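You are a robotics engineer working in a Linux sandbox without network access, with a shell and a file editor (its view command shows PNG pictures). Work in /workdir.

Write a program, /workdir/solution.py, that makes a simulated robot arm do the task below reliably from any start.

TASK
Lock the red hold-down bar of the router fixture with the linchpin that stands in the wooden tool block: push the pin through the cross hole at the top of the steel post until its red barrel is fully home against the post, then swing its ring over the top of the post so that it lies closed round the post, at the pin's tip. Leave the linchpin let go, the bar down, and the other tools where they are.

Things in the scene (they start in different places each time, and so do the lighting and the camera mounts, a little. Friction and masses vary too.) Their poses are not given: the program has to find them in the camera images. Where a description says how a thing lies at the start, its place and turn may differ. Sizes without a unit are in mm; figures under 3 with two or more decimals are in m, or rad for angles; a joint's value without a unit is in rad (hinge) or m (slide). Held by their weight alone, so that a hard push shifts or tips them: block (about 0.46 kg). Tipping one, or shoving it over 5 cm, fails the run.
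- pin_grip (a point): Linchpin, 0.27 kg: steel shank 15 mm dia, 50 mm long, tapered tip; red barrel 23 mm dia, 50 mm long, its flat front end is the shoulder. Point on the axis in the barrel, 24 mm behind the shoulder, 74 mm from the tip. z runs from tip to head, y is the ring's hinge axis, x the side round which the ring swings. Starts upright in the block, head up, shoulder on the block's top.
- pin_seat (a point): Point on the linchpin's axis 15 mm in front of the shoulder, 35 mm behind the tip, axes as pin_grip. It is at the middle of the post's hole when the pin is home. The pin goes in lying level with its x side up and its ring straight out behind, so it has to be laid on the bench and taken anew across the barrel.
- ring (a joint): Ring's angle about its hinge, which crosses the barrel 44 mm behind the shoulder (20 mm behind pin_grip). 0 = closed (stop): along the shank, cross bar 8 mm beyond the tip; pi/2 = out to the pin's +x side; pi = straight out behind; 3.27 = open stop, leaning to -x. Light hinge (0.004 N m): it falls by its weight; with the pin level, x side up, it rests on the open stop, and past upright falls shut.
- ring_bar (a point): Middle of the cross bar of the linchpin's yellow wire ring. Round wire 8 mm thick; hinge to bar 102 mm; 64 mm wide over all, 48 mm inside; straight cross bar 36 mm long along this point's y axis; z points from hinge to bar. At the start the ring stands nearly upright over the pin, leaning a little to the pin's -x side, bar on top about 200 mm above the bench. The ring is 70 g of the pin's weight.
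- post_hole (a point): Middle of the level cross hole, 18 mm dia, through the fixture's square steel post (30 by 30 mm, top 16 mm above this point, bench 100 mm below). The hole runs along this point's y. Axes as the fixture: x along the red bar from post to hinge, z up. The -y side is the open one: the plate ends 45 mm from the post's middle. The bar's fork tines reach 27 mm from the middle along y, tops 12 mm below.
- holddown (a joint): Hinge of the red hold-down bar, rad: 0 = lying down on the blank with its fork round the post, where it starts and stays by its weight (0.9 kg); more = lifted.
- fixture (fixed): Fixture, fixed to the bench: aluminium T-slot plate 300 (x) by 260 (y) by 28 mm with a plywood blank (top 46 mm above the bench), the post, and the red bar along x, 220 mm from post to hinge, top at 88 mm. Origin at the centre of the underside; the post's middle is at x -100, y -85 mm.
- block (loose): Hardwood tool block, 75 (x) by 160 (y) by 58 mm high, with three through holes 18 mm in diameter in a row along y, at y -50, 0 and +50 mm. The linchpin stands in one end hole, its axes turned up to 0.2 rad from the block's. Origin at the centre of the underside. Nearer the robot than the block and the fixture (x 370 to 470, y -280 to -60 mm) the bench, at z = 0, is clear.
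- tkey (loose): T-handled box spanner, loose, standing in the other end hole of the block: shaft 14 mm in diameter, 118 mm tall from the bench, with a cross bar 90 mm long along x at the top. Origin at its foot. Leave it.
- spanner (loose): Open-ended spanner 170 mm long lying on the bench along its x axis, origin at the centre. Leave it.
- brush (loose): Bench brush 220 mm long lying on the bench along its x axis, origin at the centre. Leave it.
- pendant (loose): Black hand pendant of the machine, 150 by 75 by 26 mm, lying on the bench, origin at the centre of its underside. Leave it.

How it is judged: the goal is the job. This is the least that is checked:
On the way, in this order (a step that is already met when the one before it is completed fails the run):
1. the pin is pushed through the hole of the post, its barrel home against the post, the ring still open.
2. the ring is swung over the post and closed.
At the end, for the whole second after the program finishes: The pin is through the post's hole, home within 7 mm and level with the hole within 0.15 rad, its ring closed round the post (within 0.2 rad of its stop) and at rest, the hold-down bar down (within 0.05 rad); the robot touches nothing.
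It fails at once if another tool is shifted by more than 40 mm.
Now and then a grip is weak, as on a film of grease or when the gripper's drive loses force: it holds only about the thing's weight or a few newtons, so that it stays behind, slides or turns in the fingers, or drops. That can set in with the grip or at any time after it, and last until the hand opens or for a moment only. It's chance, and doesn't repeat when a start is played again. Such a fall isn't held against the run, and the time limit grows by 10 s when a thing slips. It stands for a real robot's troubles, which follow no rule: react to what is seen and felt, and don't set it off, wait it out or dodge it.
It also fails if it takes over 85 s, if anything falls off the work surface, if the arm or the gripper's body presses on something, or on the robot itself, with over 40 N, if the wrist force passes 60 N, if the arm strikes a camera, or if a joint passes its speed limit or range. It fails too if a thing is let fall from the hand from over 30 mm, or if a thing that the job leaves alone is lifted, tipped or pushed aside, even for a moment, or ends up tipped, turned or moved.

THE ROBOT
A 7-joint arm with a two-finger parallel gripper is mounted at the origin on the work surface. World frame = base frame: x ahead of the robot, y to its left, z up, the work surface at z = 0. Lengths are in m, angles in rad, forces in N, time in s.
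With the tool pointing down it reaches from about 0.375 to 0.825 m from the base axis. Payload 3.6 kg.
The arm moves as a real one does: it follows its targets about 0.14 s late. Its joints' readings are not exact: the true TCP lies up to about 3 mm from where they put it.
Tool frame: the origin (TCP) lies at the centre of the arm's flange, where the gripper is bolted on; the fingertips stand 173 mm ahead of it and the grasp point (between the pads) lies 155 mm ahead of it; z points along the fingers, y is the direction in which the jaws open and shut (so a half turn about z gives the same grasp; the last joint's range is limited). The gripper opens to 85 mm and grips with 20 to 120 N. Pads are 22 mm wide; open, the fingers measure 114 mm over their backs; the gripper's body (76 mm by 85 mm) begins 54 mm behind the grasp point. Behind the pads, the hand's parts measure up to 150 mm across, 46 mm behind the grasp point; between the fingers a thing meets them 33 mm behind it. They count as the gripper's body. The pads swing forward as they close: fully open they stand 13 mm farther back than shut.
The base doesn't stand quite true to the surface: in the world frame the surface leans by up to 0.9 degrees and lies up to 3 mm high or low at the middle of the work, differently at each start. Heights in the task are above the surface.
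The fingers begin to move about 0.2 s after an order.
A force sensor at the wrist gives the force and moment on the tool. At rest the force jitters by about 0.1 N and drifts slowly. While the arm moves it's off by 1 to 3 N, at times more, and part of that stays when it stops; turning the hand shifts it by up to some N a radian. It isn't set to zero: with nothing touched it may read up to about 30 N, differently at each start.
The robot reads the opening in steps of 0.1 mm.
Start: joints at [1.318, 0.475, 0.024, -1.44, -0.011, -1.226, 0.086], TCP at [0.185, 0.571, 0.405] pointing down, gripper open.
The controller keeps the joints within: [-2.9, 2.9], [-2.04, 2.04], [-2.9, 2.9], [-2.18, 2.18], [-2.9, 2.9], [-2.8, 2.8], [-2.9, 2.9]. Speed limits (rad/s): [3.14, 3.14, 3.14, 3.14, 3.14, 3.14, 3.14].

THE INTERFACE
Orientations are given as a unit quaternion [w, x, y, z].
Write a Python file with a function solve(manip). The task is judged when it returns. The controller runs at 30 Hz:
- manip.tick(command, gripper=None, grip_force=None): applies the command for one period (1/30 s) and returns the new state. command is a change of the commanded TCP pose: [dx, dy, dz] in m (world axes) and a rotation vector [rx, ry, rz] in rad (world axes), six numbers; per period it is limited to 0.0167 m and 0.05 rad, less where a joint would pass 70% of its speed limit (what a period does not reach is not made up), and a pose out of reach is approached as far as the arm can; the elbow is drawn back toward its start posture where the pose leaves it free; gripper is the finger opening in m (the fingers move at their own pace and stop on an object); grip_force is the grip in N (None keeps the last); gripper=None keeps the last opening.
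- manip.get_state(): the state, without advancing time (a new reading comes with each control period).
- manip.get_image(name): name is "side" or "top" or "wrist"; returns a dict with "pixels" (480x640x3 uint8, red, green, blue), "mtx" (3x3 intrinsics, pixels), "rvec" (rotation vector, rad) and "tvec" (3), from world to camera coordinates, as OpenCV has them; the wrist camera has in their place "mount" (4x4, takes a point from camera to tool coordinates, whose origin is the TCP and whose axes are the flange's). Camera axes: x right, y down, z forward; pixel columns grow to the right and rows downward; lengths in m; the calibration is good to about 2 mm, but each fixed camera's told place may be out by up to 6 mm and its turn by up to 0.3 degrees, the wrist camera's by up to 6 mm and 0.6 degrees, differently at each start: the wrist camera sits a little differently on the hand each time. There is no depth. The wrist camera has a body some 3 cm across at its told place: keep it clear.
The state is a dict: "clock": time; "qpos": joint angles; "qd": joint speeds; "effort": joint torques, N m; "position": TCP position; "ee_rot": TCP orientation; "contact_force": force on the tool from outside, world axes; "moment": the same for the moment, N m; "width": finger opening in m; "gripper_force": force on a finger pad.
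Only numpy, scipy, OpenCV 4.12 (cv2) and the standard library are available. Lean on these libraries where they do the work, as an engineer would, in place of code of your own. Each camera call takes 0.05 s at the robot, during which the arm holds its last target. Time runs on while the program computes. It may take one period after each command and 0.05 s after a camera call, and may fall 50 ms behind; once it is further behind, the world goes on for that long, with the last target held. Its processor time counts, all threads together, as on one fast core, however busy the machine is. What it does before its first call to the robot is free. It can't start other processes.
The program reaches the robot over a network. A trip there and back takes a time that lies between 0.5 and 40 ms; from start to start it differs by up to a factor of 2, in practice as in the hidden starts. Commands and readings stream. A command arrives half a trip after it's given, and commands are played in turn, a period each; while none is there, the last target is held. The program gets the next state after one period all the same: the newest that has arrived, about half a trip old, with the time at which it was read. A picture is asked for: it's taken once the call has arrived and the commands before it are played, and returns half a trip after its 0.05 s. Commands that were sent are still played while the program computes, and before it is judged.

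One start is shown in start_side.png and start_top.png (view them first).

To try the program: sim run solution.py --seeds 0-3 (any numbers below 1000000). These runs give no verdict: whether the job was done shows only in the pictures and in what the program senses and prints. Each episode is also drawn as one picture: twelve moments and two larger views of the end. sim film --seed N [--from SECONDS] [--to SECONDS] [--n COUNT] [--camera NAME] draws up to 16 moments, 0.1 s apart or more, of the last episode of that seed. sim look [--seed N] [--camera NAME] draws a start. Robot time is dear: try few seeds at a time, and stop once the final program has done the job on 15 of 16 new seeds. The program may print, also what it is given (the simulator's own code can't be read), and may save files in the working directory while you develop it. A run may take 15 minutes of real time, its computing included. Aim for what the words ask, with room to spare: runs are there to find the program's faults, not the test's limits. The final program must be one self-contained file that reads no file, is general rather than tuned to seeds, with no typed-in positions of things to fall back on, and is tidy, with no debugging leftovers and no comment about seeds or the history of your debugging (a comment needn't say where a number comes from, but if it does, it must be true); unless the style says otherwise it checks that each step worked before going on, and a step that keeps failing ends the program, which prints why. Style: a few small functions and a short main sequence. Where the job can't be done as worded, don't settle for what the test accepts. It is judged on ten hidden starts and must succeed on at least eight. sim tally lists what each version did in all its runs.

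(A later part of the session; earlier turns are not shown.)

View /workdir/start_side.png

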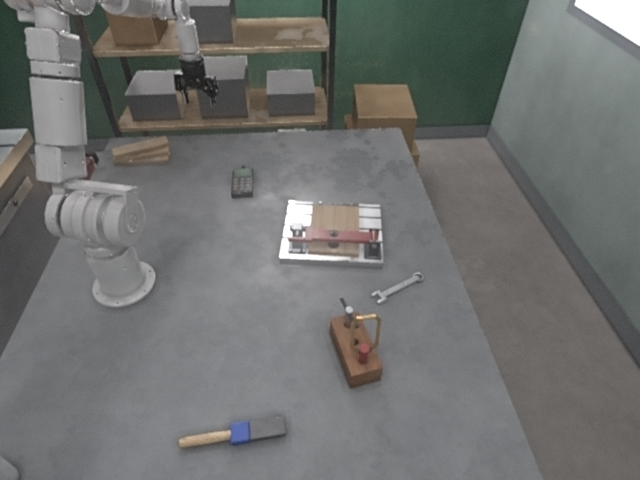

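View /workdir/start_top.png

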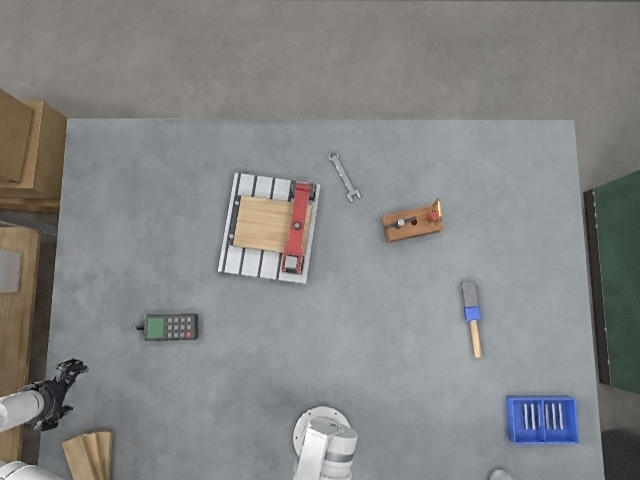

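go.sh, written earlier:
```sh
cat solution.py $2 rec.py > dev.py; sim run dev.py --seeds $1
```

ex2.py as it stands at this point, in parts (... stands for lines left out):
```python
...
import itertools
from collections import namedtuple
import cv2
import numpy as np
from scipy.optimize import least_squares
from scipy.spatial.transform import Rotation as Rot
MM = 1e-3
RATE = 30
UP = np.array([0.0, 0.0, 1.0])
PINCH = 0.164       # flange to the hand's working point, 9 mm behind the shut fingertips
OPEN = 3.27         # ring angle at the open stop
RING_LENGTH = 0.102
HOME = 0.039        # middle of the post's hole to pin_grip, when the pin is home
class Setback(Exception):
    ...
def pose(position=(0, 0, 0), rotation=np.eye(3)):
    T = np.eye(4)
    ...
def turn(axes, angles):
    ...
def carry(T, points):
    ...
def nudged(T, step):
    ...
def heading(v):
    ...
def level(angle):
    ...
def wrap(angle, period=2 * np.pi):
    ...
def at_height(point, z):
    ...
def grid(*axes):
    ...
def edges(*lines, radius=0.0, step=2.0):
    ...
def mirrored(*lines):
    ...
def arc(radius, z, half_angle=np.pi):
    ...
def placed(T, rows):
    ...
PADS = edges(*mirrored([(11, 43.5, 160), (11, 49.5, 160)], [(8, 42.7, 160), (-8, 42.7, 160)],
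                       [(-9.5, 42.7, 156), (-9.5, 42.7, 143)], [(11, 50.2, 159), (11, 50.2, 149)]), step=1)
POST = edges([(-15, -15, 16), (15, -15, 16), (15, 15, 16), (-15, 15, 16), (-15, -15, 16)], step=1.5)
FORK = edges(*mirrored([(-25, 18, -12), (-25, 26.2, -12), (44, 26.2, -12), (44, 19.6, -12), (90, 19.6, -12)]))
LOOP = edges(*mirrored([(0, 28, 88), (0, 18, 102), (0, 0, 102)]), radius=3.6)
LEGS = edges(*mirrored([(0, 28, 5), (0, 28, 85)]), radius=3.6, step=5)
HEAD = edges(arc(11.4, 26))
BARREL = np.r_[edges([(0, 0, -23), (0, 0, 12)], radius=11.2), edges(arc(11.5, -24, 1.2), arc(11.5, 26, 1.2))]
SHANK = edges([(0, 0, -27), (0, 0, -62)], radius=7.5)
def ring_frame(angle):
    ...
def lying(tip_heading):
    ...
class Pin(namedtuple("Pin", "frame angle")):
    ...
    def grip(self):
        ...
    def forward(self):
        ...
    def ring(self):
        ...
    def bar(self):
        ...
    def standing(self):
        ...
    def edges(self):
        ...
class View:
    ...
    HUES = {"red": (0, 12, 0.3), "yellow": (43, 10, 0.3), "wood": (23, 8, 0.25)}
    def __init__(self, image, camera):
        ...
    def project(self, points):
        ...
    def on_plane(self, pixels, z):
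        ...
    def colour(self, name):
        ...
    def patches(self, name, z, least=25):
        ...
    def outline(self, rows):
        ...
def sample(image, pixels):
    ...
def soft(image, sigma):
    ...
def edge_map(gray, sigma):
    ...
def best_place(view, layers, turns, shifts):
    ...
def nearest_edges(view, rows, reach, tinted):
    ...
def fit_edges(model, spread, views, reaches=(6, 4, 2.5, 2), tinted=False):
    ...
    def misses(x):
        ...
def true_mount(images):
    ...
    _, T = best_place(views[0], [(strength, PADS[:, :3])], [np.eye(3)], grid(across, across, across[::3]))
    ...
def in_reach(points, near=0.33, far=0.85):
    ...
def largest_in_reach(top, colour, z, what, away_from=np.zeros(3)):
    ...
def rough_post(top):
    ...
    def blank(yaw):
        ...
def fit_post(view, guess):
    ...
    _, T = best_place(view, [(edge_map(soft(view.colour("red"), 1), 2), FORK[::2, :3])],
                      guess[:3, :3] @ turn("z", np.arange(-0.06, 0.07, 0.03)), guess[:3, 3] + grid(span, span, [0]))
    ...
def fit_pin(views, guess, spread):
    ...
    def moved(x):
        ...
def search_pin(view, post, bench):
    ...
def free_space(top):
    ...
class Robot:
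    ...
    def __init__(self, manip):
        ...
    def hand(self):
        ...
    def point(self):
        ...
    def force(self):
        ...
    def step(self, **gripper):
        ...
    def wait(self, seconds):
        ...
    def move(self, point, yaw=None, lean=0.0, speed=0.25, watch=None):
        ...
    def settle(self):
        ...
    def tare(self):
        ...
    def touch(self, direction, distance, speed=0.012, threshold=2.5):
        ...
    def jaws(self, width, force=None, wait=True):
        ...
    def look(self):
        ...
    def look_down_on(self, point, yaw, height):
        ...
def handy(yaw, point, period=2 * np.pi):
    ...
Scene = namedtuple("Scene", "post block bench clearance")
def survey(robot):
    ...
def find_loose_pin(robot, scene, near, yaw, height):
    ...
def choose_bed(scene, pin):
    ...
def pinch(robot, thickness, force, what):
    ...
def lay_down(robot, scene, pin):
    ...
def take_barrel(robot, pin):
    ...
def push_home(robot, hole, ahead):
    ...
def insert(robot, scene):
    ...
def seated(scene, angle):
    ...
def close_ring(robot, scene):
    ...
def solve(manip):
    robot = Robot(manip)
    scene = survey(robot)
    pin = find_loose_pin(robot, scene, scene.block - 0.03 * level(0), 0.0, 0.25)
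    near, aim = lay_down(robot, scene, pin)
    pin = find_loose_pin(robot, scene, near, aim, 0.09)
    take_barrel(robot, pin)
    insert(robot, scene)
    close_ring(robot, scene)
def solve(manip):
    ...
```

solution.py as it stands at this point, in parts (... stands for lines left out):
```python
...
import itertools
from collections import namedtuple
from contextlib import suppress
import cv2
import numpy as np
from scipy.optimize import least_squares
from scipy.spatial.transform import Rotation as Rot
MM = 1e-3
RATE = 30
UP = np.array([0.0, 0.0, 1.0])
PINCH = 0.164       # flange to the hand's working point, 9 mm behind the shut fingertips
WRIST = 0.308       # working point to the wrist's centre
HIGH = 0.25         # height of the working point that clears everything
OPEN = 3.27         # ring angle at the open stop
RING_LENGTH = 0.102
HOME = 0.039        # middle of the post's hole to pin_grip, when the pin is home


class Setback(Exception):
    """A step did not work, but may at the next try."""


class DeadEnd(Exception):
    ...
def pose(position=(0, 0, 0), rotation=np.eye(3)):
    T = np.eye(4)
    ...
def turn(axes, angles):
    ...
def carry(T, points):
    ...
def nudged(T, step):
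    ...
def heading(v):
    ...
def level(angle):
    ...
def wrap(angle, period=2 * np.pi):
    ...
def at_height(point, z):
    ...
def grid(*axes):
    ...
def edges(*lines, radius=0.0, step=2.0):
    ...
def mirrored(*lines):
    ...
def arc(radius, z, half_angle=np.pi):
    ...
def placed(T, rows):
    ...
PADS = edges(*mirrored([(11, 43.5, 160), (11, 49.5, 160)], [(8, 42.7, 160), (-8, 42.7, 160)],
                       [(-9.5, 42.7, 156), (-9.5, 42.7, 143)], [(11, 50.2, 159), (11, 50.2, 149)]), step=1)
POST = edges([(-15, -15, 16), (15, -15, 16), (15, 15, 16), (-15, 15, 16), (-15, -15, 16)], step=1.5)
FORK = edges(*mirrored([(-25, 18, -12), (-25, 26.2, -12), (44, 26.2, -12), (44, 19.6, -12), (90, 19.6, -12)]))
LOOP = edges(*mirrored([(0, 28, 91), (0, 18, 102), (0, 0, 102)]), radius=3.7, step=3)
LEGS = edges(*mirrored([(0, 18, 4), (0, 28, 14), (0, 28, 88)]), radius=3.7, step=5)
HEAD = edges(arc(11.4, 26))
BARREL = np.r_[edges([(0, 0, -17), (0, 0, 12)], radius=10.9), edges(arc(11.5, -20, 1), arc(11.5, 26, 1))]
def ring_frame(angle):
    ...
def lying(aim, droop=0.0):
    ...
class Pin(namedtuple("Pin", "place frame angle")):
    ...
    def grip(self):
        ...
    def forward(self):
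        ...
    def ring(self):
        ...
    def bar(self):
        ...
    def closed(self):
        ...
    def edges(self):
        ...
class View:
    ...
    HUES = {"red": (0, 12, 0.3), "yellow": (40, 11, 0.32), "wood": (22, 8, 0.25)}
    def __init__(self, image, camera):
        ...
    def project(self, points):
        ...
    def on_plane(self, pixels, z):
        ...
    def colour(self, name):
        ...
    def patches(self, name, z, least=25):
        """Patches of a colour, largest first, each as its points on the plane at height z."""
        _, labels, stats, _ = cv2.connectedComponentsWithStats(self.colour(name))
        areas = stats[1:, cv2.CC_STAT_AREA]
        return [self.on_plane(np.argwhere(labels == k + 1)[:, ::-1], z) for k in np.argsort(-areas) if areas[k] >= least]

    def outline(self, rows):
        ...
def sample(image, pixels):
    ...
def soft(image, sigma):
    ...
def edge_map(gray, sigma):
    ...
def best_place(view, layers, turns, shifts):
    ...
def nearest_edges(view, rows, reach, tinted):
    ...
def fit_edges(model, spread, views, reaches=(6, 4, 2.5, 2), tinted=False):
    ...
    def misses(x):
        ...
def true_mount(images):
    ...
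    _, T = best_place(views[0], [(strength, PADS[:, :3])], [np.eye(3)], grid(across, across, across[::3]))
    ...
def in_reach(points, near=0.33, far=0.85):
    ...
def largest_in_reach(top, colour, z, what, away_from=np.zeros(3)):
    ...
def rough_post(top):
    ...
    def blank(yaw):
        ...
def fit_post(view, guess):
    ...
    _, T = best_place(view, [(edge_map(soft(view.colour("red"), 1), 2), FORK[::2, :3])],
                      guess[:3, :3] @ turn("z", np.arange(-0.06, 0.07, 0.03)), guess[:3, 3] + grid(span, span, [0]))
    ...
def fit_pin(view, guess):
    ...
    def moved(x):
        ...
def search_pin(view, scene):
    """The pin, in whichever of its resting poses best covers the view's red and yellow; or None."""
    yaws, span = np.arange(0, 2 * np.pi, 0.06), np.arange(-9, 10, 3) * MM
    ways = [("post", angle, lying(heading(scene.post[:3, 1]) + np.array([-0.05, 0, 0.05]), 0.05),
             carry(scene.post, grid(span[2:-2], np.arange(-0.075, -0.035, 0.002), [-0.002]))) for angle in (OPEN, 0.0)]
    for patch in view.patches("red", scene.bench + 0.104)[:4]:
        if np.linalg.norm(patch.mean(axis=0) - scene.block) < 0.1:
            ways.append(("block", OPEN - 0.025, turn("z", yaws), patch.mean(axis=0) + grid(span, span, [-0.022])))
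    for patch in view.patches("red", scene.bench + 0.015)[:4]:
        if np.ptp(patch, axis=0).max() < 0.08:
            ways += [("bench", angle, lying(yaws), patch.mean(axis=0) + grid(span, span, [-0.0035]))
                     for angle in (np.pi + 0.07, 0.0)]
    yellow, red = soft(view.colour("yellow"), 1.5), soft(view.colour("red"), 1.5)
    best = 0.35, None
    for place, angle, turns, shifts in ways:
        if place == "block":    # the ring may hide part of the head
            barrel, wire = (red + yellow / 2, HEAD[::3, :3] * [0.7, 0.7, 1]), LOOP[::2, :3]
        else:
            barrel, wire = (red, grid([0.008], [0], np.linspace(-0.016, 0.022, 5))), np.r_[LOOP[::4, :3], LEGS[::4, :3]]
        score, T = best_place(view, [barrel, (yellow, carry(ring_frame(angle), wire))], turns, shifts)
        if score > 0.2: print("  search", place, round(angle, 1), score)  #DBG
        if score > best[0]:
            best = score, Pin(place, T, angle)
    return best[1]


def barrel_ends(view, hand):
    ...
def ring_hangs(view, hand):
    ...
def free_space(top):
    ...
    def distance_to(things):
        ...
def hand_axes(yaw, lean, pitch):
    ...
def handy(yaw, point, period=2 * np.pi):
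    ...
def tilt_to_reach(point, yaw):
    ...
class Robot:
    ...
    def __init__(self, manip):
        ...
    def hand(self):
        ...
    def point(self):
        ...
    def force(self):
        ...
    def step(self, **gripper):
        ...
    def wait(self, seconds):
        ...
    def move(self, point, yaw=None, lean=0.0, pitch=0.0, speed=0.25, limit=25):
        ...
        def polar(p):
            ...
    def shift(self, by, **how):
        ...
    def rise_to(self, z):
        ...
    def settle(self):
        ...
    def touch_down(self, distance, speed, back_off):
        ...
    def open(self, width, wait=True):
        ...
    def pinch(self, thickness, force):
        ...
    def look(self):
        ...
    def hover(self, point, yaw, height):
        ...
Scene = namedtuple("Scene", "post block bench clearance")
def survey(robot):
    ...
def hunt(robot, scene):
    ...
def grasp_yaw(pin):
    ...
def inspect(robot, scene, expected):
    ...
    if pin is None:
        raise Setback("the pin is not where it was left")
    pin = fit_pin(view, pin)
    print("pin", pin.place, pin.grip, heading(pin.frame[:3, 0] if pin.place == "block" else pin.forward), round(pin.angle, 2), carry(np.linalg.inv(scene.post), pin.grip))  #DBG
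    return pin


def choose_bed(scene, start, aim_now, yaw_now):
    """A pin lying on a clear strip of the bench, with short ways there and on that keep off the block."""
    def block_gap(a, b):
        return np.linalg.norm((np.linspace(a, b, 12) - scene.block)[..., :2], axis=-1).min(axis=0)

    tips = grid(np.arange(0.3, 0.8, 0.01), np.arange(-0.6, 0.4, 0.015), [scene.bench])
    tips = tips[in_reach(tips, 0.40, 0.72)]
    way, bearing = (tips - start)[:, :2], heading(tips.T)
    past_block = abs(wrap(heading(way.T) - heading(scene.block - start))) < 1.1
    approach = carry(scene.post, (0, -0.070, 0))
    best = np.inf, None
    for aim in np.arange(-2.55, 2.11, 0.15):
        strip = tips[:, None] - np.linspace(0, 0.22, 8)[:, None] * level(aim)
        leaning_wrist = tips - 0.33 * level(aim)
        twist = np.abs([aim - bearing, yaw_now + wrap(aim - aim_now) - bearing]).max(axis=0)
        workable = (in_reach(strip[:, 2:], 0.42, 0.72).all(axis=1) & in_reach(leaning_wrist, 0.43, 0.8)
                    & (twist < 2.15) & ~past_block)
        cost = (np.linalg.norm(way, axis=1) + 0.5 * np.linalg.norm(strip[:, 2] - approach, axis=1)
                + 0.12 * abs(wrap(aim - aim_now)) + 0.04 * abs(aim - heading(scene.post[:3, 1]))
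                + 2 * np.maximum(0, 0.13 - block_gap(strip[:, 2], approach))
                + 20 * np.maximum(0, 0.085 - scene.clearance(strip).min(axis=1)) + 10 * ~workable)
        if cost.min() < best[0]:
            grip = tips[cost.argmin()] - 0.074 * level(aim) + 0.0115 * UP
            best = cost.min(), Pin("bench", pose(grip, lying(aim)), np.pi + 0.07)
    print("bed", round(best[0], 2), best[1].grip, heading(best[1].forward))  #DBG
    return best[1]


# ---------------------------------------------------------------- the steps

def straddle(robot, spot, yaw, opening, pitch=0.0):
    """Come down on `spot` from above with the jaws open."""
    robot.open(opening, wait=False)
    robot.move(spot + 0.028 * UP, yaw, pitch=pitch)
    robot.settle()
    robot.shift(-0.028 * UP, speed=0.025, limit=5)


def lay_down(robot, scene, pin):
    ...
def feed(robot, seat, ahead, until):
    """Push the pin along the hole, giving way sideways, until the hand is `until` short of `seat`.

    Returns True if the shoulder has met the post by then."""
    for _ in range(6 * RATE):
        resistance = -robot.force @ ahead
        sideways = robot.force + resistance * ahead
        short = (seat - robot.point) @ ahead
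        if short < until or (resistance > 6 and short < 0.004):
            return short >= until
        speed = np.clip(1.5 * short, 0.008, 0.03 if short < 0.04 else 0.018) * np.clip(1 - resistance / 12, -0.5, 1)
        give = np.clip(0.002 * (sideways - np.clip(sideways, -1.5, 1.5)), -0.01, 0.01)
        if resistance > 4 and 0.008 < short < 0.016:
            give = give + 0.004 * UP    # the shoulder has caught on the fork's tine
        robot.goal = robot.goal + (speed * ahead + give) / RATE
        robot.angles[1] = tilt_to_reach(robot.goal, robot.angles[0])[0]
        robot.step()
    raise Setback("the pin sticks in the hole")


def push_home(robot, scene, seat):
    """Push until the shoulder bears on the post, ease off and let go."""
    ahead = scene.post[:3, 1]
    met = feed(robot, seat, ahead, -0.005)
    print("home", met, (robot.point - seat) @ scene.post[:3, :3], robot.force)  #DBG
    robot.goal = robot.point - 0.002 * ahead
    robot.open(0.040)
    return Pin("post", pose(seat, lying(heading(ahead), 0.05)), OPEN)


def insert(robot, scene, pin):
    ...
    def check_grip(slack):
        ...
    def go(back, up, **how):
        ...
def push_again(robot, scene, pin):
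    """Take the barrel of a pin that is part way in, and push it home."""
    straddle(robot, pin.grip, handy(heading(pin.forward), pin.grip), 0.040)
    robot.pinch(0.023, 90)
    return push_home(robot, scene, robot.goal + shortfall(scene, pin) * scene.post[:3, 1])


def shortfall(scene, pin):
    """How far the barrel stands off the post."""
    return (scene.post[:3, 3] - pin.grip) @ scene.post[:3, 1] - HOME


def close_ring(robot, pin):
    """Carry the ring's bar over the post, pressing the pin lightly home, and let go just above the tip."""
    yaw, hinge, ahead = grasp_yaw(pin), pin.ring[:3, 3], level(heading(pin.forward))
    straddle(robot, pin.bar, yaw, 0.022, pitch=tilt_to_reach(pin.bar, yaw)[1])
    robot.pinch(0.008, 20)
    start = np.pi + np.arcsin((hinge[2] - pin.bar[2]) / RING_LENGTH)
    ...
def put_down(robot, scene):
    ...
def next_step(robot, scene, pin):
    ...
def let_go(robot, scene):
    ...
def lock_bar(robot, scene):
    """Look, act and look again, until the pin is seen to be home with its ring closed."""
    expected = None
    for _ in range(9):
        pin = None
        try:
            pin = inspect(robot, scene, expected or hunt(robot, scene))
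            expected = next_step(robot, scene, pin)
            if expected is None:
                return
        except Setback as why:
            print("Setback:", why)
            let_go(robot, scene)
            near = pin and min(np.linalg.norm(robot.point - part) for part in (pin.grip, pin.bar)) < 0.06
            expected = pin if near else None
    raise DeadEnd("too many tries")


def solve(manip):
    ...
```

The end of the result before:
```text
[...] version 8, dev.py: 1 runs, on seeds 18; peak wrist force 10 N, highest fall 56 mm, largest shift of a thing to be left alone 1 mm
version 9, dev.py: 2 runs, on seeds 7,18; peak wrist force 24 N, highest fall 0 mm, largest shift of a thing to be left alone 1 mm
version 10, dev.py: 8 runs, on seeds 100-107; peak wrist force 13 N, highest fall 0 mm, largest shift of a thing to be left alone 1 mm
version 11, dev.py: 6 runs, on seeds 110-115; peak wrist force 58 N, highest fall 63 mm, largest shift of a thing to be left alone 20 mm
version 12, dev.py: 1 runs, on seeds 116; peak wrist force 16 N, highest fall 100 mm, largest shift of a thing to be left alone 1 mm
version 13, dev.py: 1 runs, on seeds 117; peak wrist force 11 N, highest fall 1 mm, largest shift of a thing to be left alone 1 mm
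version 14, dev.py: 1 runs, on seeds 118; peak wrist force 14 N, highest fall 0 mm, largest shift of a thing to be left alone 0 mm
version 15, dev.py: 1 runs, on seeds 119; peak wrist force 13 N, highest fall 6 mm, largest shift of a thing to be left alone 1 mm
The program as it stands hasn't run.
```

```bash
cd /workdir && tail -5 solution.py; tail -45 o3.txt; sim film --seed 119 --from 70 --to 100 --n 16 --camera wrist
```

```text
    try:
        lock_bar(robot, survey(robot))
        print("The pin is home and its ring is closed.")
    except (Setback, DeadEnd) as why:
        print("Stopped:", why)
     34.4 Setback: the pin has moved in the jaws
     35.5 bed 0.5 [ 0.4274 -0.0537  0.0105] 1.9499999999999975
     44.6   search bench 3.2 0.98826694
     44.6   search bench 0.0 0.411489
     44.6   fit_pin bench 0.95 [-0.0027 -0.0021 -0.0009 -0.0332 -0.0053  0.0002  0.001 ]
     44.6 pin bench [ 0.4252 -0.0534  0.0078] 1.9468022519576602 3.21 [ 0.0262 -0.1569 -0.0912]
     51.6 bench touch -0.00131478768369238
     52.5 pinch 0.01998 88.20712208747864 [ 0.2823 -0.3313 -1.8103]
     53.1 grip [-0.0232  0.023 ] [0. 0.] 88.20405721664429
     54.8 grip [-0.0232  0.023 ] [0.0033 0.0003] 91.59078598022461
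     54.8 Setback: the pin has moved in the jaws
     55.2 bed 0.79 [ 0.4274 -0.0387  0.0105] 1.9499999999999975
     60.6   search bench 3.2 0.9781693
     60.6   search bench 0.0 0.38143563
     60.6   fit_pin bench 0.98 [-0.0015 -0.0029 -0.0007 -0.0311 -0.0062  0.0005  0.0038]
     60.6 pin bench [ 0.4243 -0.0339  0.0089] 1.9488747642756612 3.22 [ 0.0206 -0.1382 -0.09  ]
     64.2 bench touch -0.0022682845010894206
     65.0 pinch 0.01998 88.12168478965759 [ 0.1205  0.1818 -2.0936]
     65.6 grip [-0.0245  0.022 ] [ 0.     -0.0003] 88.17790746688843
     67.3 grip [-0.0245  0.022 ] [ 0.0005 -0.0003] 88.1543755531311
     69.6 touch -0.0012737574086401846
     71.3 grip [-0.0245  0.022 ] [ 0.0005 -0.0003] 88.2587456703186
     72.6 grip [-0.0245  0.022 ] [ 0.0005 -0.0003] 88.25830936431885
     73.3 home False [ 0.0001 -0.016  -0.    ] [-0.192   0.3796 -0.3274]
     76.4   search post 3.3 0.6093683
     76.4   search bench 3.2 0.38428357
     76.4   search bench 0.0 0.27830443
     76.4   fit_pin post 0.49 [-0.005   0.0023  0.0004 -0.0137  0.0076  0.1069 -0.0006]
     76.4 pin post [0.4272 0.0593 0.0919] 1.31049567115851 3.27 [ 0.0007 -0.0472 -0.0071]
     80.8 pinch 0.01998 88.0471658706665 [-1.9566 -0.8629  2.8719]
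     83.0 home True [-0.0012  0.0021  0.003 ] [-2.6315 -5.6746 -0.3425]
     86.1   search post 3.3 0.64725167
     86.1   fit_pin post 0.32 [-0.0017 -0.0003 -0.0006 -0.0081  0.009   0.0527 -0.0003]
     86.1 Setback: the pin does not lie as it seemed to
     88.1   search post 3.3 0.6446333
     88.1   search bench 3.2 0.42002973
     88.1   search bench 0.0 0.25108206
     89.2   search post 3.3 0.6460552
     89.2   fit_pin post 0.55 [-0.006  -0.0025  0.0028 -0.0511 -0.0037  0.083  -0.    ]
     89.2 pin post [0.4262 0.0593 0.0909] 1.3236353252204238 3.27 [-0.0003 -0.0474 -0.0081]
     93.6 pinch 0.020115 88.02337288856506 [ 0.5201 -0.0316  4.3054]
     99.6 Setback: the pin sticks in the hole
    101.3 bed 0.5 [ 0.4274 -0.0537  0.0105] 1.9499999999999975
seed 119 drawn, picture: /workdir/pics/film_41_119.png
1 run
picture: /workdir/pics/part_3_119.png
```

View /workdir/pics/part_3_119.png

```bash
cd /workdir && sim film --seed 119 --from 72 --to 90 --n 12
```

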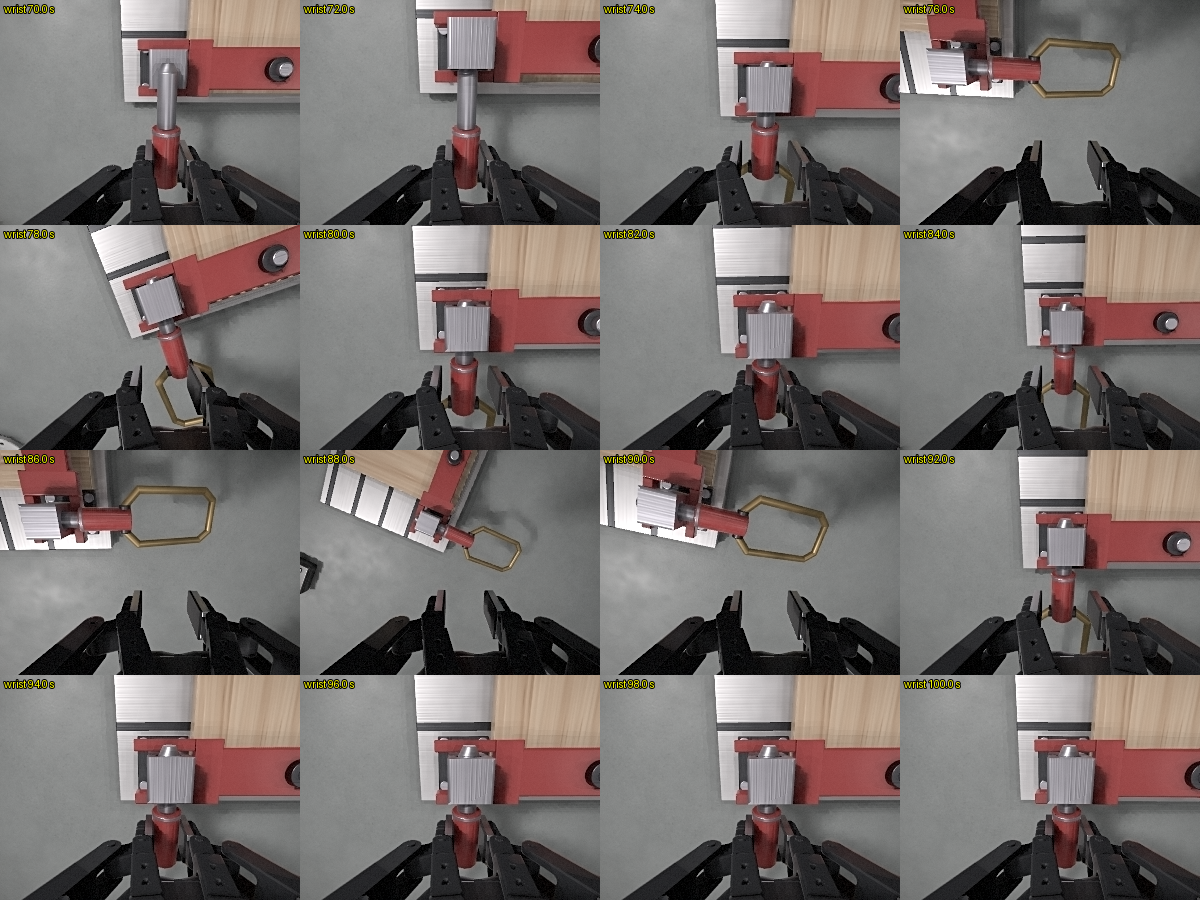

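```text
picture: /workdir/pics/part_4_119.png
```

```bash
cd /workdir && cp solution.py sol_before_push.py && python3 - <<'E'
s=open('solution.py').read()
def rep(a,b):
    global s
    assert s.count(a)==1,a
    s=s.replace(a,b)
rep('''    ways = [("post", angle, lying(heading(scene.post[:3, 1]) + np.array([-0.05, 0, 0.05]), 0.05),
             carry(scene.post, grid(span[2:-2], np.arange(-0.075, -0.035, 0.002), [-0.002]))) for angle in (OPEN, 0.0)]
''','''    ways, aims = [], heading(scene.post[:3, 1]) + np.array([-0.05, 0, 0.05])
    for droop, nearest, farthest in (0.05, 35, 52), (0.12, 50, 62), (0.22, 60, 72):    # the less far in, the lower
        spots = grid(span[2:-2], -np.arange(nearest, farthest, 2) * MM, [0])
        spots[:, 2] = droop * (spots[:, 1] + 0.015) - 0.001
        ways += [("post", angle, lying(aims, droop), carry(scene.post, spots)) for angle in (OPEN, 0.0)]
''')
rep('''def straddle(robot, spot, yaw, opening, pitch=0.0):''','''def straddle(robot, spot, yaw, opening, **tilt):''')
rep('''yaw, pitch=pitch)
    robot.settle()''','''yaw, **tilt)
    robot.settle()''')
rep('''    """Push the pin along the hole, giving way sideways, until the hand is `until` short of `seat`.

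    Returns True if the shoulder has met the post by then."""''','''    """Push along the hole, giving way sideways, until the hand is `until` short of `seat` or the shoulder bears."""''')
rep("            return short >= until\n","            return\n")
rep("met = feed(","feed(")
rep('print("home", met, ','print("home", ')
rep('''    """Take the barrel of a pin that is part way in, and push it home."""
    straddle(robot, pin.grip, handy(heading(pin.forward), pin.grip), 0.040)
    robot.pinch(0.023, 90)
    return push_home(robot, scene, robot.goal + shortfall(scene, pin) * scene.post[:3, 1])
''','''    """Take the barrel of a pin that droops part way in the hole, lift it level and push it home."""
    ahead, seat = scene.post[:3, 1], carry(scene.post, (0, -HOME, 0.001))
    yaw = handy(heading(ahead), seat)
    lean = tilt_to_reach(pin.grip, yaw)[0]
    straddle(robot, pin.grip, yaw, 0.040, lean=lean, pitch=np.arcsin(pin.forward[2]))
    robot.pinch(0.023, 90)
    robot.zero = robot.zero - WEIGHT * UP
    robot.move(seat - (shortfall(scene, pin) + 0.002) * ahead, yaw, lean, speed=0.012)
    return push_home(robot, scene, seat)
''')
rep("RING_LENGTH = 0.102\n","RING_LENGTH = 0.102\nWEIGHT = 2.65       # of the pin\n")
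open('solution.py','w').write(s)
E
cat > h.py <<'E'
_feed,_m=feed,[0]
def feed(robot,seat,ahead,until):
    if until<0 and not _m[0]: _m[0]=1; until=0.016
    return _feed(robot,seat,ahead,until)
E
bash go.sh 120 h.py > o1.txt 2>&1; cat o1.txt
```

```text
seed 120: ran (61.63 s, 0.63 s of it while the program computed)
  peaks (forces smoothed over 0.04 s; joint_speed as a share of its limit): {'wrist_N': 9.52, 'joint_speed': 0.4}
  printed:
      3.8 post [0.4723 0.0185 0.0981] 0.1096960133423522 block [ 0.5343 -0.3101  0.058 ] mount [ 0.0666 -0.009   0.0293]
      7.4   search block 3.2 0.9501503
      8.2   search block 3.2 0.9207477
      8.2   fit_pin block 0.9 [-0.0028 -0.0003 -0.0016 -0.0007  0.0004 -0.0177 -0.0268]
      8.2 pin block [ 0.5431 -0.2584  0.0786] -1.6808691577564192 3.22 [ 0.0401 -0.2831 -0.0196]
      8.2 bed 0.51 [ 0.4614 -0.1687  0.0096] -2.55
     11.8 pinch 0.0054 59.66603636741638 [0.0707 0.5634 6.4515]
     20.8   search bench 3.2 0.82225424
     20.8   search bench 0.0 0.2998143
     20.8   fit_pin bench 0.93 [-0.0019 -0.0006  0.0018  0.0044 -0.0017 -0.0003  0.0008]
     20.8 pin bench [ 0.4799 -0.154   0.0077] -2.55874624596827 3.21 [-0.0113 -0.1723 -0.0904]
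     24.1 bench touch -0.0012384146284966603
     25.0 pinch 0.01998 88.15354943275452 [-0.2779 -0.1675 -2.0693]
     25.6 grip [-0.0257  0.0193] [ 0.     -0.0003] 88.1673789024353
     31.4 grip [-0.0257  0.0193] [-0.0005 -0.0003] 88.11872005462646
     33.8 touch -0.002803524417396279
     35.5 grip [-0.0257  0.0193] [-0.0005 -0.0003] 88.2562530040741
     36.8 grip [-0.0257  0.0193] [-0.0005 -0.0003] 88.25586676597595
     37.5 home [ 0.     -0.0153 -0.    ] [ 0.2908 -0.6788 -0.0119]
     40.6   search post 3.3 0.6614054
     40.6   search post 3.3 0.98016495
     40.6   search post 3.3 0.6777731
     40.6   search bench 3.2 0.39038494
     40.6   search bench 0.0 0.2791247
     40.6   fit_pin post 1.0 [-0.0022  0.0017 -0.0007  0.0001 -0.0023  0.0052  0.0001]
     40.6 pin post [ 0.4797 -0.036   0.0901] 1.6806469065374858 3.27 [ 0.0013 -0.055  -0.0081]
     45.0 pinch 0.01998 88.87708783149719 [-0.0559 -0.616   5.8483]
     47.5 home [ 0.     -0.0011 -0.0003] [ 0.3507 -7.7145 -2.0818]
     50.5   search post 3.3 0.9872758
     50.5   search post 3.3 0.6302778
     50.5   search post 3.3 0.37513202
     50.5   fit_pin post 1.0 [ 0.0003 -0.004  -0.0013 -0.0499 -0.0095 -0.0012  0.0003]
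     50.5 pin post [ 0.4778 -0.0226  0.0961] 1.680526173212184 3.27 [ 0.0009 -0.0415 -0.002 ]
     53.7 pinch 0.00675 23.191109597682953 [ 0.395  -0.2507  1.3957]
     58.2 radius 0.10623764505763288 [ 1.216  -3.5037 -0.0407]
     60.1   search post 0.0 0.995802
     60.1   search post 0.0 0.51216334
     60.1   search post 0.0 0.3488844
     60.1   search bench 3.2 0.504075
     60.1   search bench 0.0 0.30446157
     60.1   search bench 0.0 0.21362802
     60.1   fit_pin post 0.96 [ 0.0016  0.0002 -0.0016  0.0178  0.013   0.0306 -0.0783]
     60.1 pin post [ 0.4767 -0.0227  0.0974] 1.6480959861392466 -0.08 [-0.0001 -0.0415 -0.0007]
     60.1 The pin is home and its ring is closed.
    log 7d609b end 60.1
seed 120 drawn, picture: /workdir/pics/film_42_120.png
1 run
```

```bash
cd /workdir && python3 - <<'E'
s=open('solution.py').read()
def rep(a,b):
    global s
    assert s.count(a)==1,a
    s=s.replace(a,b)
rep('''            if expected is None:
                return
''','''            if expected is None:
                return pin
''')
rep('''        lock_bar(robot, survey(robot))
        print("The pin is home and its ring is closed.")
''','''        scene = survey(robot)
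        pin = lock_bar(robot, scene)
        print(f"Done: barrel {shortfall(scene, pin) / MM:.1f} mm off the post, ring at {pin.angle:.2f} rad.")
''')
rep('''        return [self.on_plane(np.argwhere(labels == k + 1)[:, ::-1], z) for k in np.argsort(-areas) if areas[k] >= least]
''','''        return [self.on_plane(np.argwhere(labels == k + 1)[:, ::-1], z)
                for k in np.argsort(-areas) if areas[k] >= least]
''')
rep('''def shortfall(scene, pin):
    """How far the barrel stands off the post."""
    return (scene.post[:3, 3] - pin.grip) @ scene.post[:3, 1] - HOME


''','')
rep('''def choose_bed(''','''def shortfall(scene, pin):
    """How far the barrel stands off the post."""
    return (scene.post[:3, 3] - pin.grip) @ scene.post[:3, 1] - HOME


def choose_bed(''')
open('sol_dbg.py','w').write(s)
open('solution.py','w').write(''.join(l for l in s.splitlines(True) if '#DBG' not in l))
E
awk 'length>120{print FILENAME": "FNR": "length}' solution.py; python3 -m pyflakes solution.py 2>&1 | head; grep -n "print\|#" solution.py; wc -l solution.py; sim run solution.py --seeds 200-203
```

```text
19:PINCH = 0.164       # flange to the hand's working point, 9 mm behind the shut fingertips
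20:WRIST = 0.308       # working point to the wrist's centre
21:HIGH = 0.25         # height of the working point that clears everything
22:OPEN = 3.27         # ring angle at the open stop
24:WEIGHT = 2.65       # of the pin
25:HOME = 0.039        # middle of the post's hole to pin_grip, when the pin is home
36:# ---------------------------------------------------------------- geometry
77:# ---------------------------------------------------------------- edge models (mm)
150:# ---------------------------------------------------------------- vision
310:    if pin.place == "block" and pin.angle < np.pi:  # the ring leans to -x, so x is the other side
319:    for droop, nearest, farthest in (0.05, 35, 52), (0.12, 50, 62), (0.22, 60, 72):    # the less far in, the lower
333:        if place == "block":    # the ring may hide part of the head
372:# ---------------------------------------------------------------- the arm
398:        self.held = None        # width of the thing in the jaws
399:        self.last_held = None   # where the jaws last had it
510:# ---------------------------------------------------------------- finding things
599:# ---------------------------------------------------------------- the steps
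640:            give = give + 0.004 * UP    # the shoulder has caught on the fork's tine
778:            print("Setback:", why)
790:        print(f"Done: barrel {shortfall(scene, pin) / MM:.1f} mm off the post, ring at {pin.angle:.2f} rad.")
792:        print("Stopped:", why)
792 solution.py
seed 200: ran (50.29 s, 0.55 s of it while the program computed)
  peaks (forces smoothed over 0.04 s; joint_speed as a share of its limit): {'wrist_N': 9.93, 'joint_speed': 0.39}
  printed:
    Done: barrel 1.0 mm off the post, ring at -0.05 rad.
seed 201: ran (52.13 s, 0.62 s of it while the program computed)
  peaks (forces smoothed over 0.04 s; joint_speed as a share of its limit): {'wrist_N': 10.91, 'joint_speed': 0.5}
  printed:
    Done: barrel 0.9 mm off the post, ring at -0.04 rad.
seed 202: ran (54.13 s, 0.62 s of it while the program computed)
  peaks (forces smoothed over 0.04 s; joint_speed as a share of its limit): {'wrist_N': 12.48, 'joint_speed': 0.43}
  printed:
    Done: barrel 2.3 mm off the post, ring at -0.05 rad.
seed 203: ran (50.19 s, 0.5 s of it while the program computed)
  peaks (forces smoothed over 0.04 s; joint_speed as a share of its limit): {'wrist_N': 12.24, 'joint_speed': 0.4}
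  printed:
    Done: barrel 2.5 mm off the post, ring at -0.05 rad.
seed 200 drawn, picture: /workdir/pics/film_46_200.png
seed 201 drawn, picture: /workdir/pics/film_46_201.png
seed 202 drawn, picture: /workdir/pics/film_46_202.png
seed 203 drawn, picture: /workdir/pics/film_46_203.png
4 run
```

View /workdir/pics/film_46_202.png

```bash
cd /workdir && sim run solution.py --seeds 204-209
```

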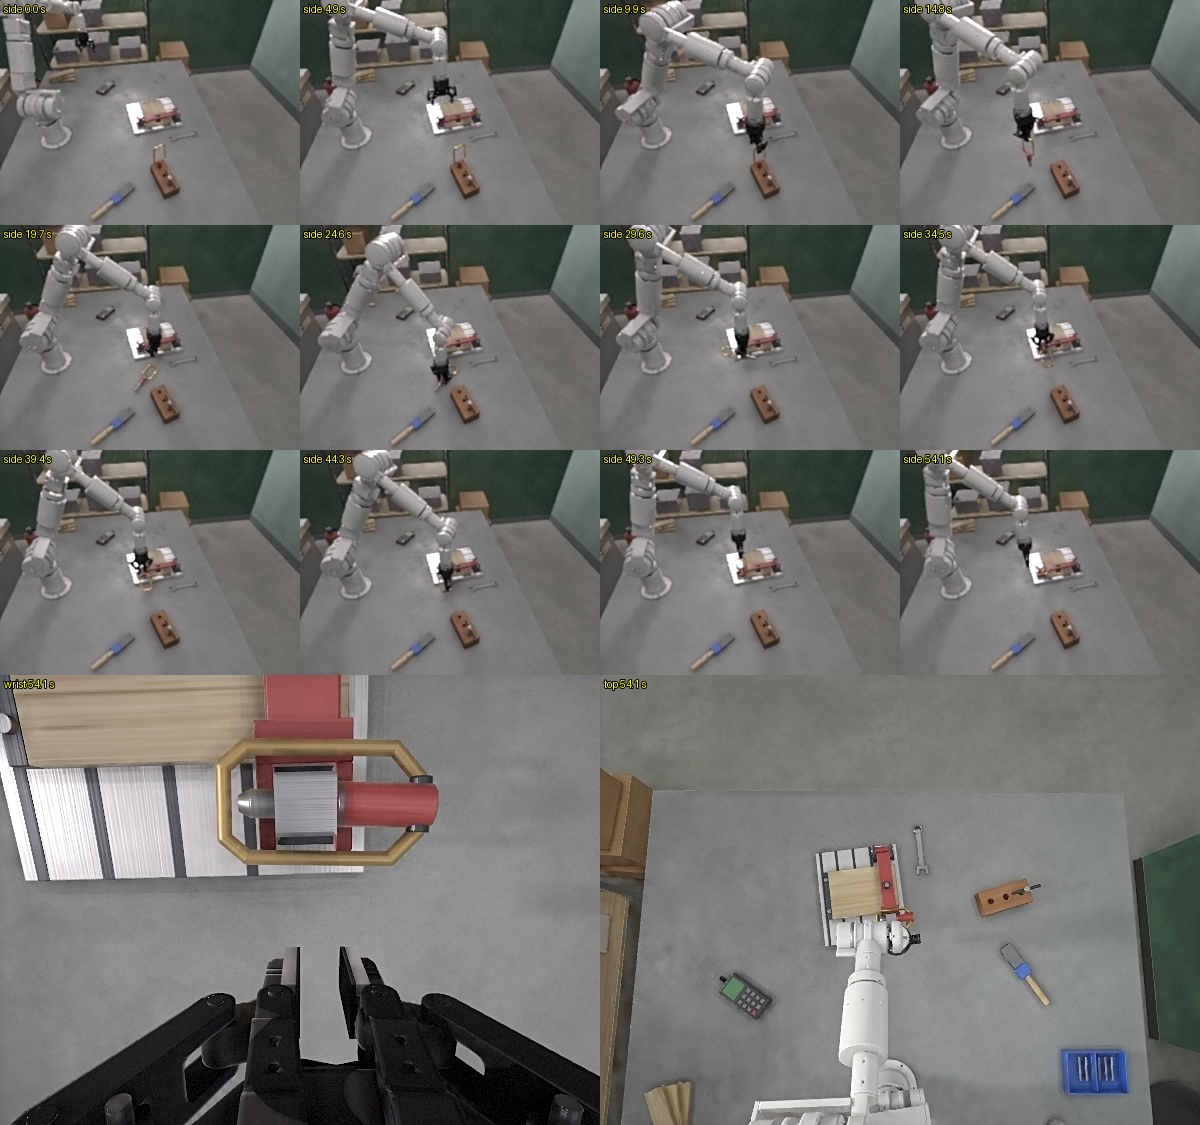

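```text
seed 204: ran (51.28 s, 0.35 s of it while the program computed)
  peaks (forces smoothed over 0.04 s; joint_speed as a share of its limit): {'wrist_N': 10.06, 'joint_speed': 0.38}
  printed:
    Done: barrel 0.4 mm off the post, ring at -0.07 rad.
seed 205: ran (50.34 s, 0.57 s of it while the program computed)
  peaks (forces smoothed over 0.04 s; joint_speed as a share of its limit): {'wrist_N': 10.04, 'joint_speed': 0.39}
  printed:
    Done: barrel 1.1 mm off the post, ring at -0.05 rad.
seed 206: ran (50.73 s, 0.53 s of it while the program computed)
  peaks (forces smoothed over 0.04 s; joint_speed as a share of its limit): {'wrist_N': 12.76, 'joint_speed': 0.47}
  printed:
    Done: barrel 1.9 mm off the post, ring at -0.04 rad.
seed 207: ran (50.78 s, 0.51 s of it while the program computed)
  peaks (forces smoothed over 0.04 s; joint_speed as a share of its limit): {'wrist_N': 9.68, 'joint_speed': 0.42}
  printed:
    Done: barrel 1.5 mm off the post, ring at -0.03 rad.
seed 208: ran (50.52 s, 0.41 s of it while the program computed)
  peaks (forces smoothed over 0.04 s; joint_speed as a share of its limit): {'wrist_N': 9.41, 'joint_speed': 0.42}
  printed:
    Done: barrel 1.5 mm off the post, ring at -0.04 rad.
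seed 209: ran (51.27 s, 0.53 s of it while the program computed)
  peaks (forces smoothed over 0.04 s; joint_speed as a share of its limit): {'wrist_N': 8.82, 'joint_speed': 0.44}
  printed:
    Done: barrel 1.3 mm off the post, ring at -0.07 rad.
seed 204 drawn, picture: /workdir/pics/film_52_204.png
seed 205 drawn, picture: /workdir/pics/film_52_205.png
seed 206 drawn, picture: /workdir/pics/film_52_206.png
seed 207 drawn, picture: /workdir/pics/film_52_207.png
seed 208 drawn, picture: /workdir/pics/film_52_208.png
seed 209 drawn, picture: /workdir/pics/film_52_209.png
6 run
```

```bash
cd /workdir && sim run solution.py --seeds 210-215; sim tally | tail -4
```

```text
seed 210: ran (60.7 s, 0.57 s of it while the program computed)
  peaks (forces smoothed over 0.04 s; joint_speed as a share of its limit): {'wrist_N': 13.2, 'joint_speed': 0.45}
  printed:
    Setback: the pin has moved in the jaws
    Done: barrel 2.5 mm off the post, ring at -0.05 rad.
seed 211: ran (53.08 s, 0.57 s of it while the program computed)
  peaks (forces smoothed over 0.04 s; joint_speed as a share of its limit): {'wrist_N': 10.03, 'joint_speed': 0.37}
  printed:
    Done: barrel 0.6 mm off the post, ring at -0.06 rad.
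seed 212: ran (51.7 s, 0.43 s of it while the program computed)
  peaks (forces smoothed over 0.04 s; joint_speed as a share of its limit): {'wrist_N': 8.06, 'joint_speed': 0.42}
  printed:
    Done: barrel 1.1 mm off the post, ring at -0.06 rad.
seed 213: ran (50.12 s, 0.54 s of it while the program computed)
  peaks (forces smoothed over 0.04 s; joint_speed as a share of its limit): {'wrist_N': 9.25, 'joint_speed': 0.41}
  printed:
    Done: barrel 2.0 mm off the post, ring at -0.08 rad.
seed 214: ran (53.94 s, 0.57 s of it while the program computed)
  peaks (forces smoothed over 0.04 s; joint_speed as a share of its limit): {'wrist_N': 9.67, 'joint_speed': 0.39}
  printed:
    Done: barrel 1.6 mm off the post, ring at -0.05 rad.
seed 215: ran (53.85 s, 0.4 s of it while the program computed)
  peaks (forces smoothed over 0.04 s; joint_speed as a share of its limit): {'wrist_N': 12.74, 'joint_speed': 0.4}
  printed:
    Done: barrel 1.4 mm off the post, ring at -0.05 rad.
seed 210 drawn, picture: /workdir/pics/film_58_210.png
seed 211 drawn, picture: /workdir/pics/film_58_211.png
seed 212 drawn, picture: /workdir/pics/film_58_212.png
seed 213 drawn, picture: /workdir/pics/film_58_213.png
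seed 214 drawn, picture: /workdir/pics/film_58_214.png
seed 215 drawn, picture: /workdir/pics/film_58_215.png
6 run
version 14, dev.py: 1 runs, on seeds 118; peak wrist force 14 N, highest fall 0 mm, largest shift of a thing to be left alone 0 mm
version 15, dev.py: 1 runs, on seeds 119; peak wrist force 13 N, highest fall 6 mm, largest shift of a thing to be left alone 1 mm
version 16, dev.py: 1 runs, on seeds 120; peak wrist force 10 N, highest fall 1 mm, largest shift of a thing to be left alone 1 mm
version 17, solution.py as it stands: 16 runs, on seeds 200-215; peak wrist force 13 N, highest fall 0 mm, largest shift of a thing to be left alone 1 mm
```

```bash
cd /workdir && python3 - <<'E'
import cv2,glob,numpy as np
T=[]
for s in range(200,216):
    im=cv2.imread(sorted(glob.glob(f'pics/film_*_{s}.png'))[-1])[675:1125,0:600]
    im=cv2.resize(im,(400,300),interpolation=cv2.INTER_AREA); cv2.putText(im,str(s),(5,290),0,0.8,(0,255,255),2); T.append(im)
cv2.imwrite('m.png',np.vstack([np.hstack(T[i:i+4]) for i in range(0,16,4)]))
E
```

View /workdir/m.png

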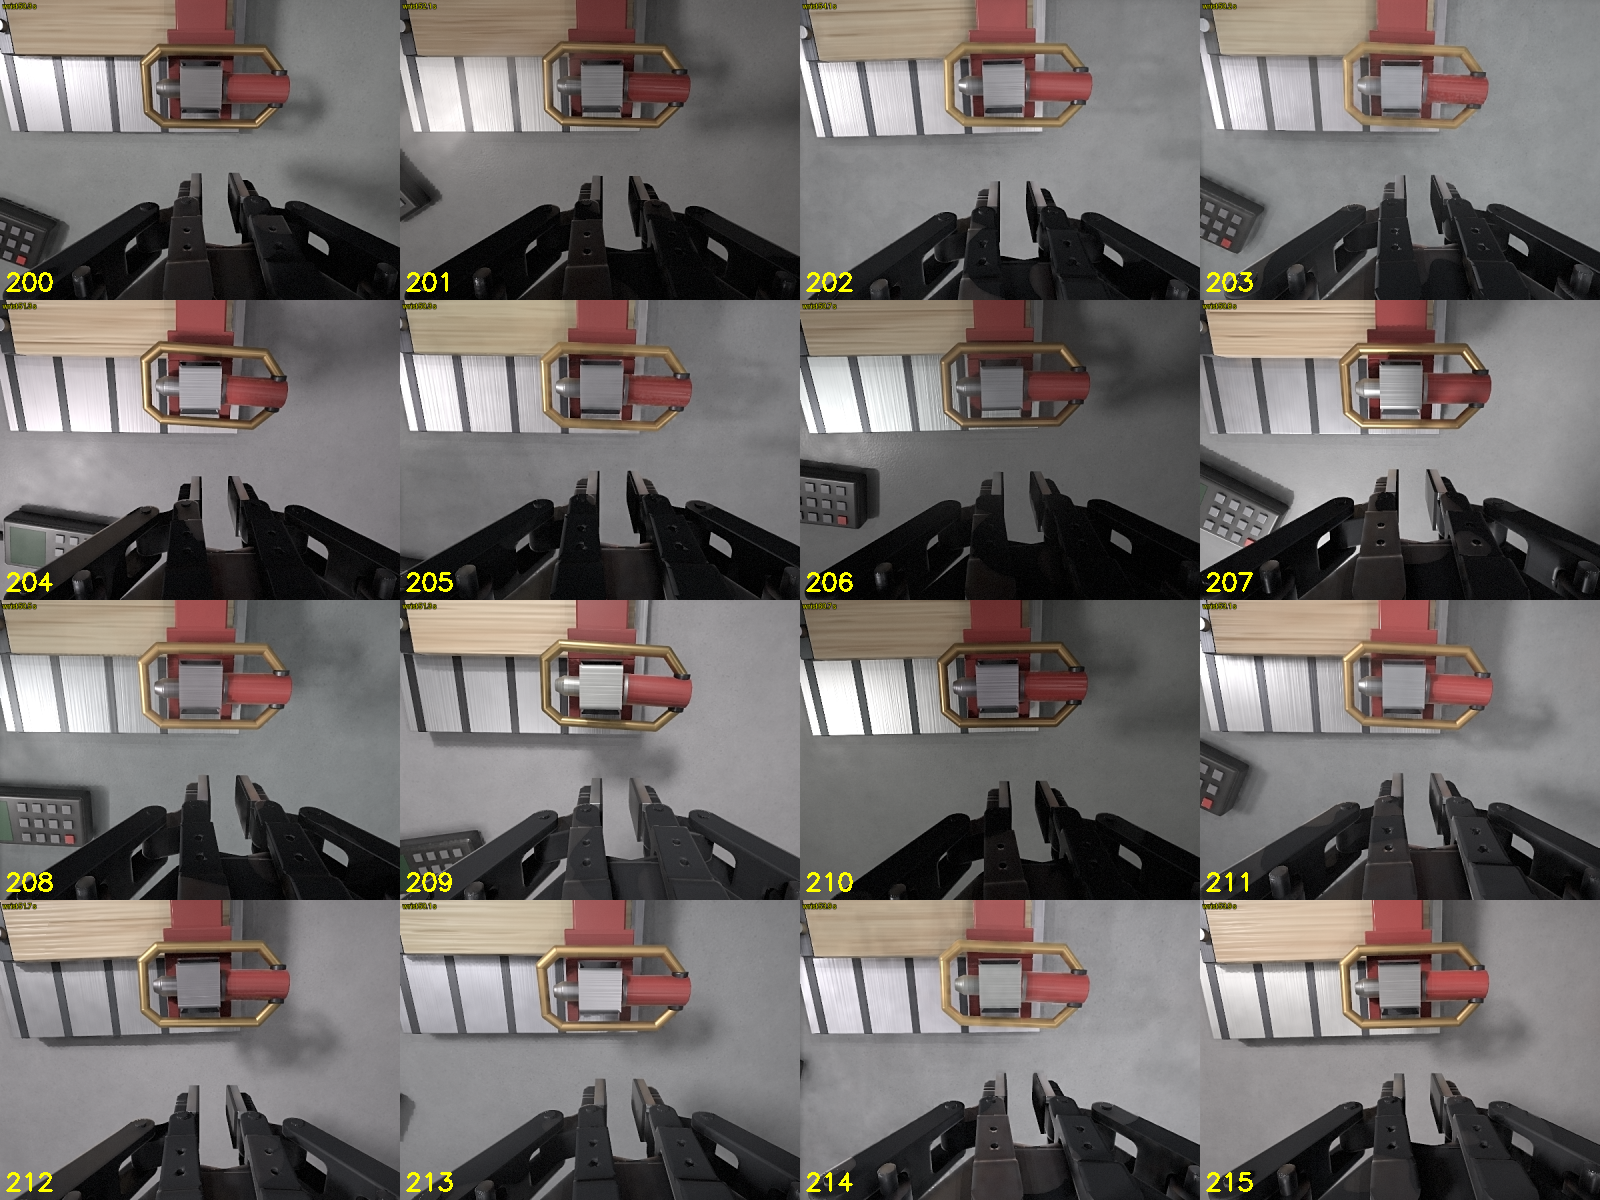

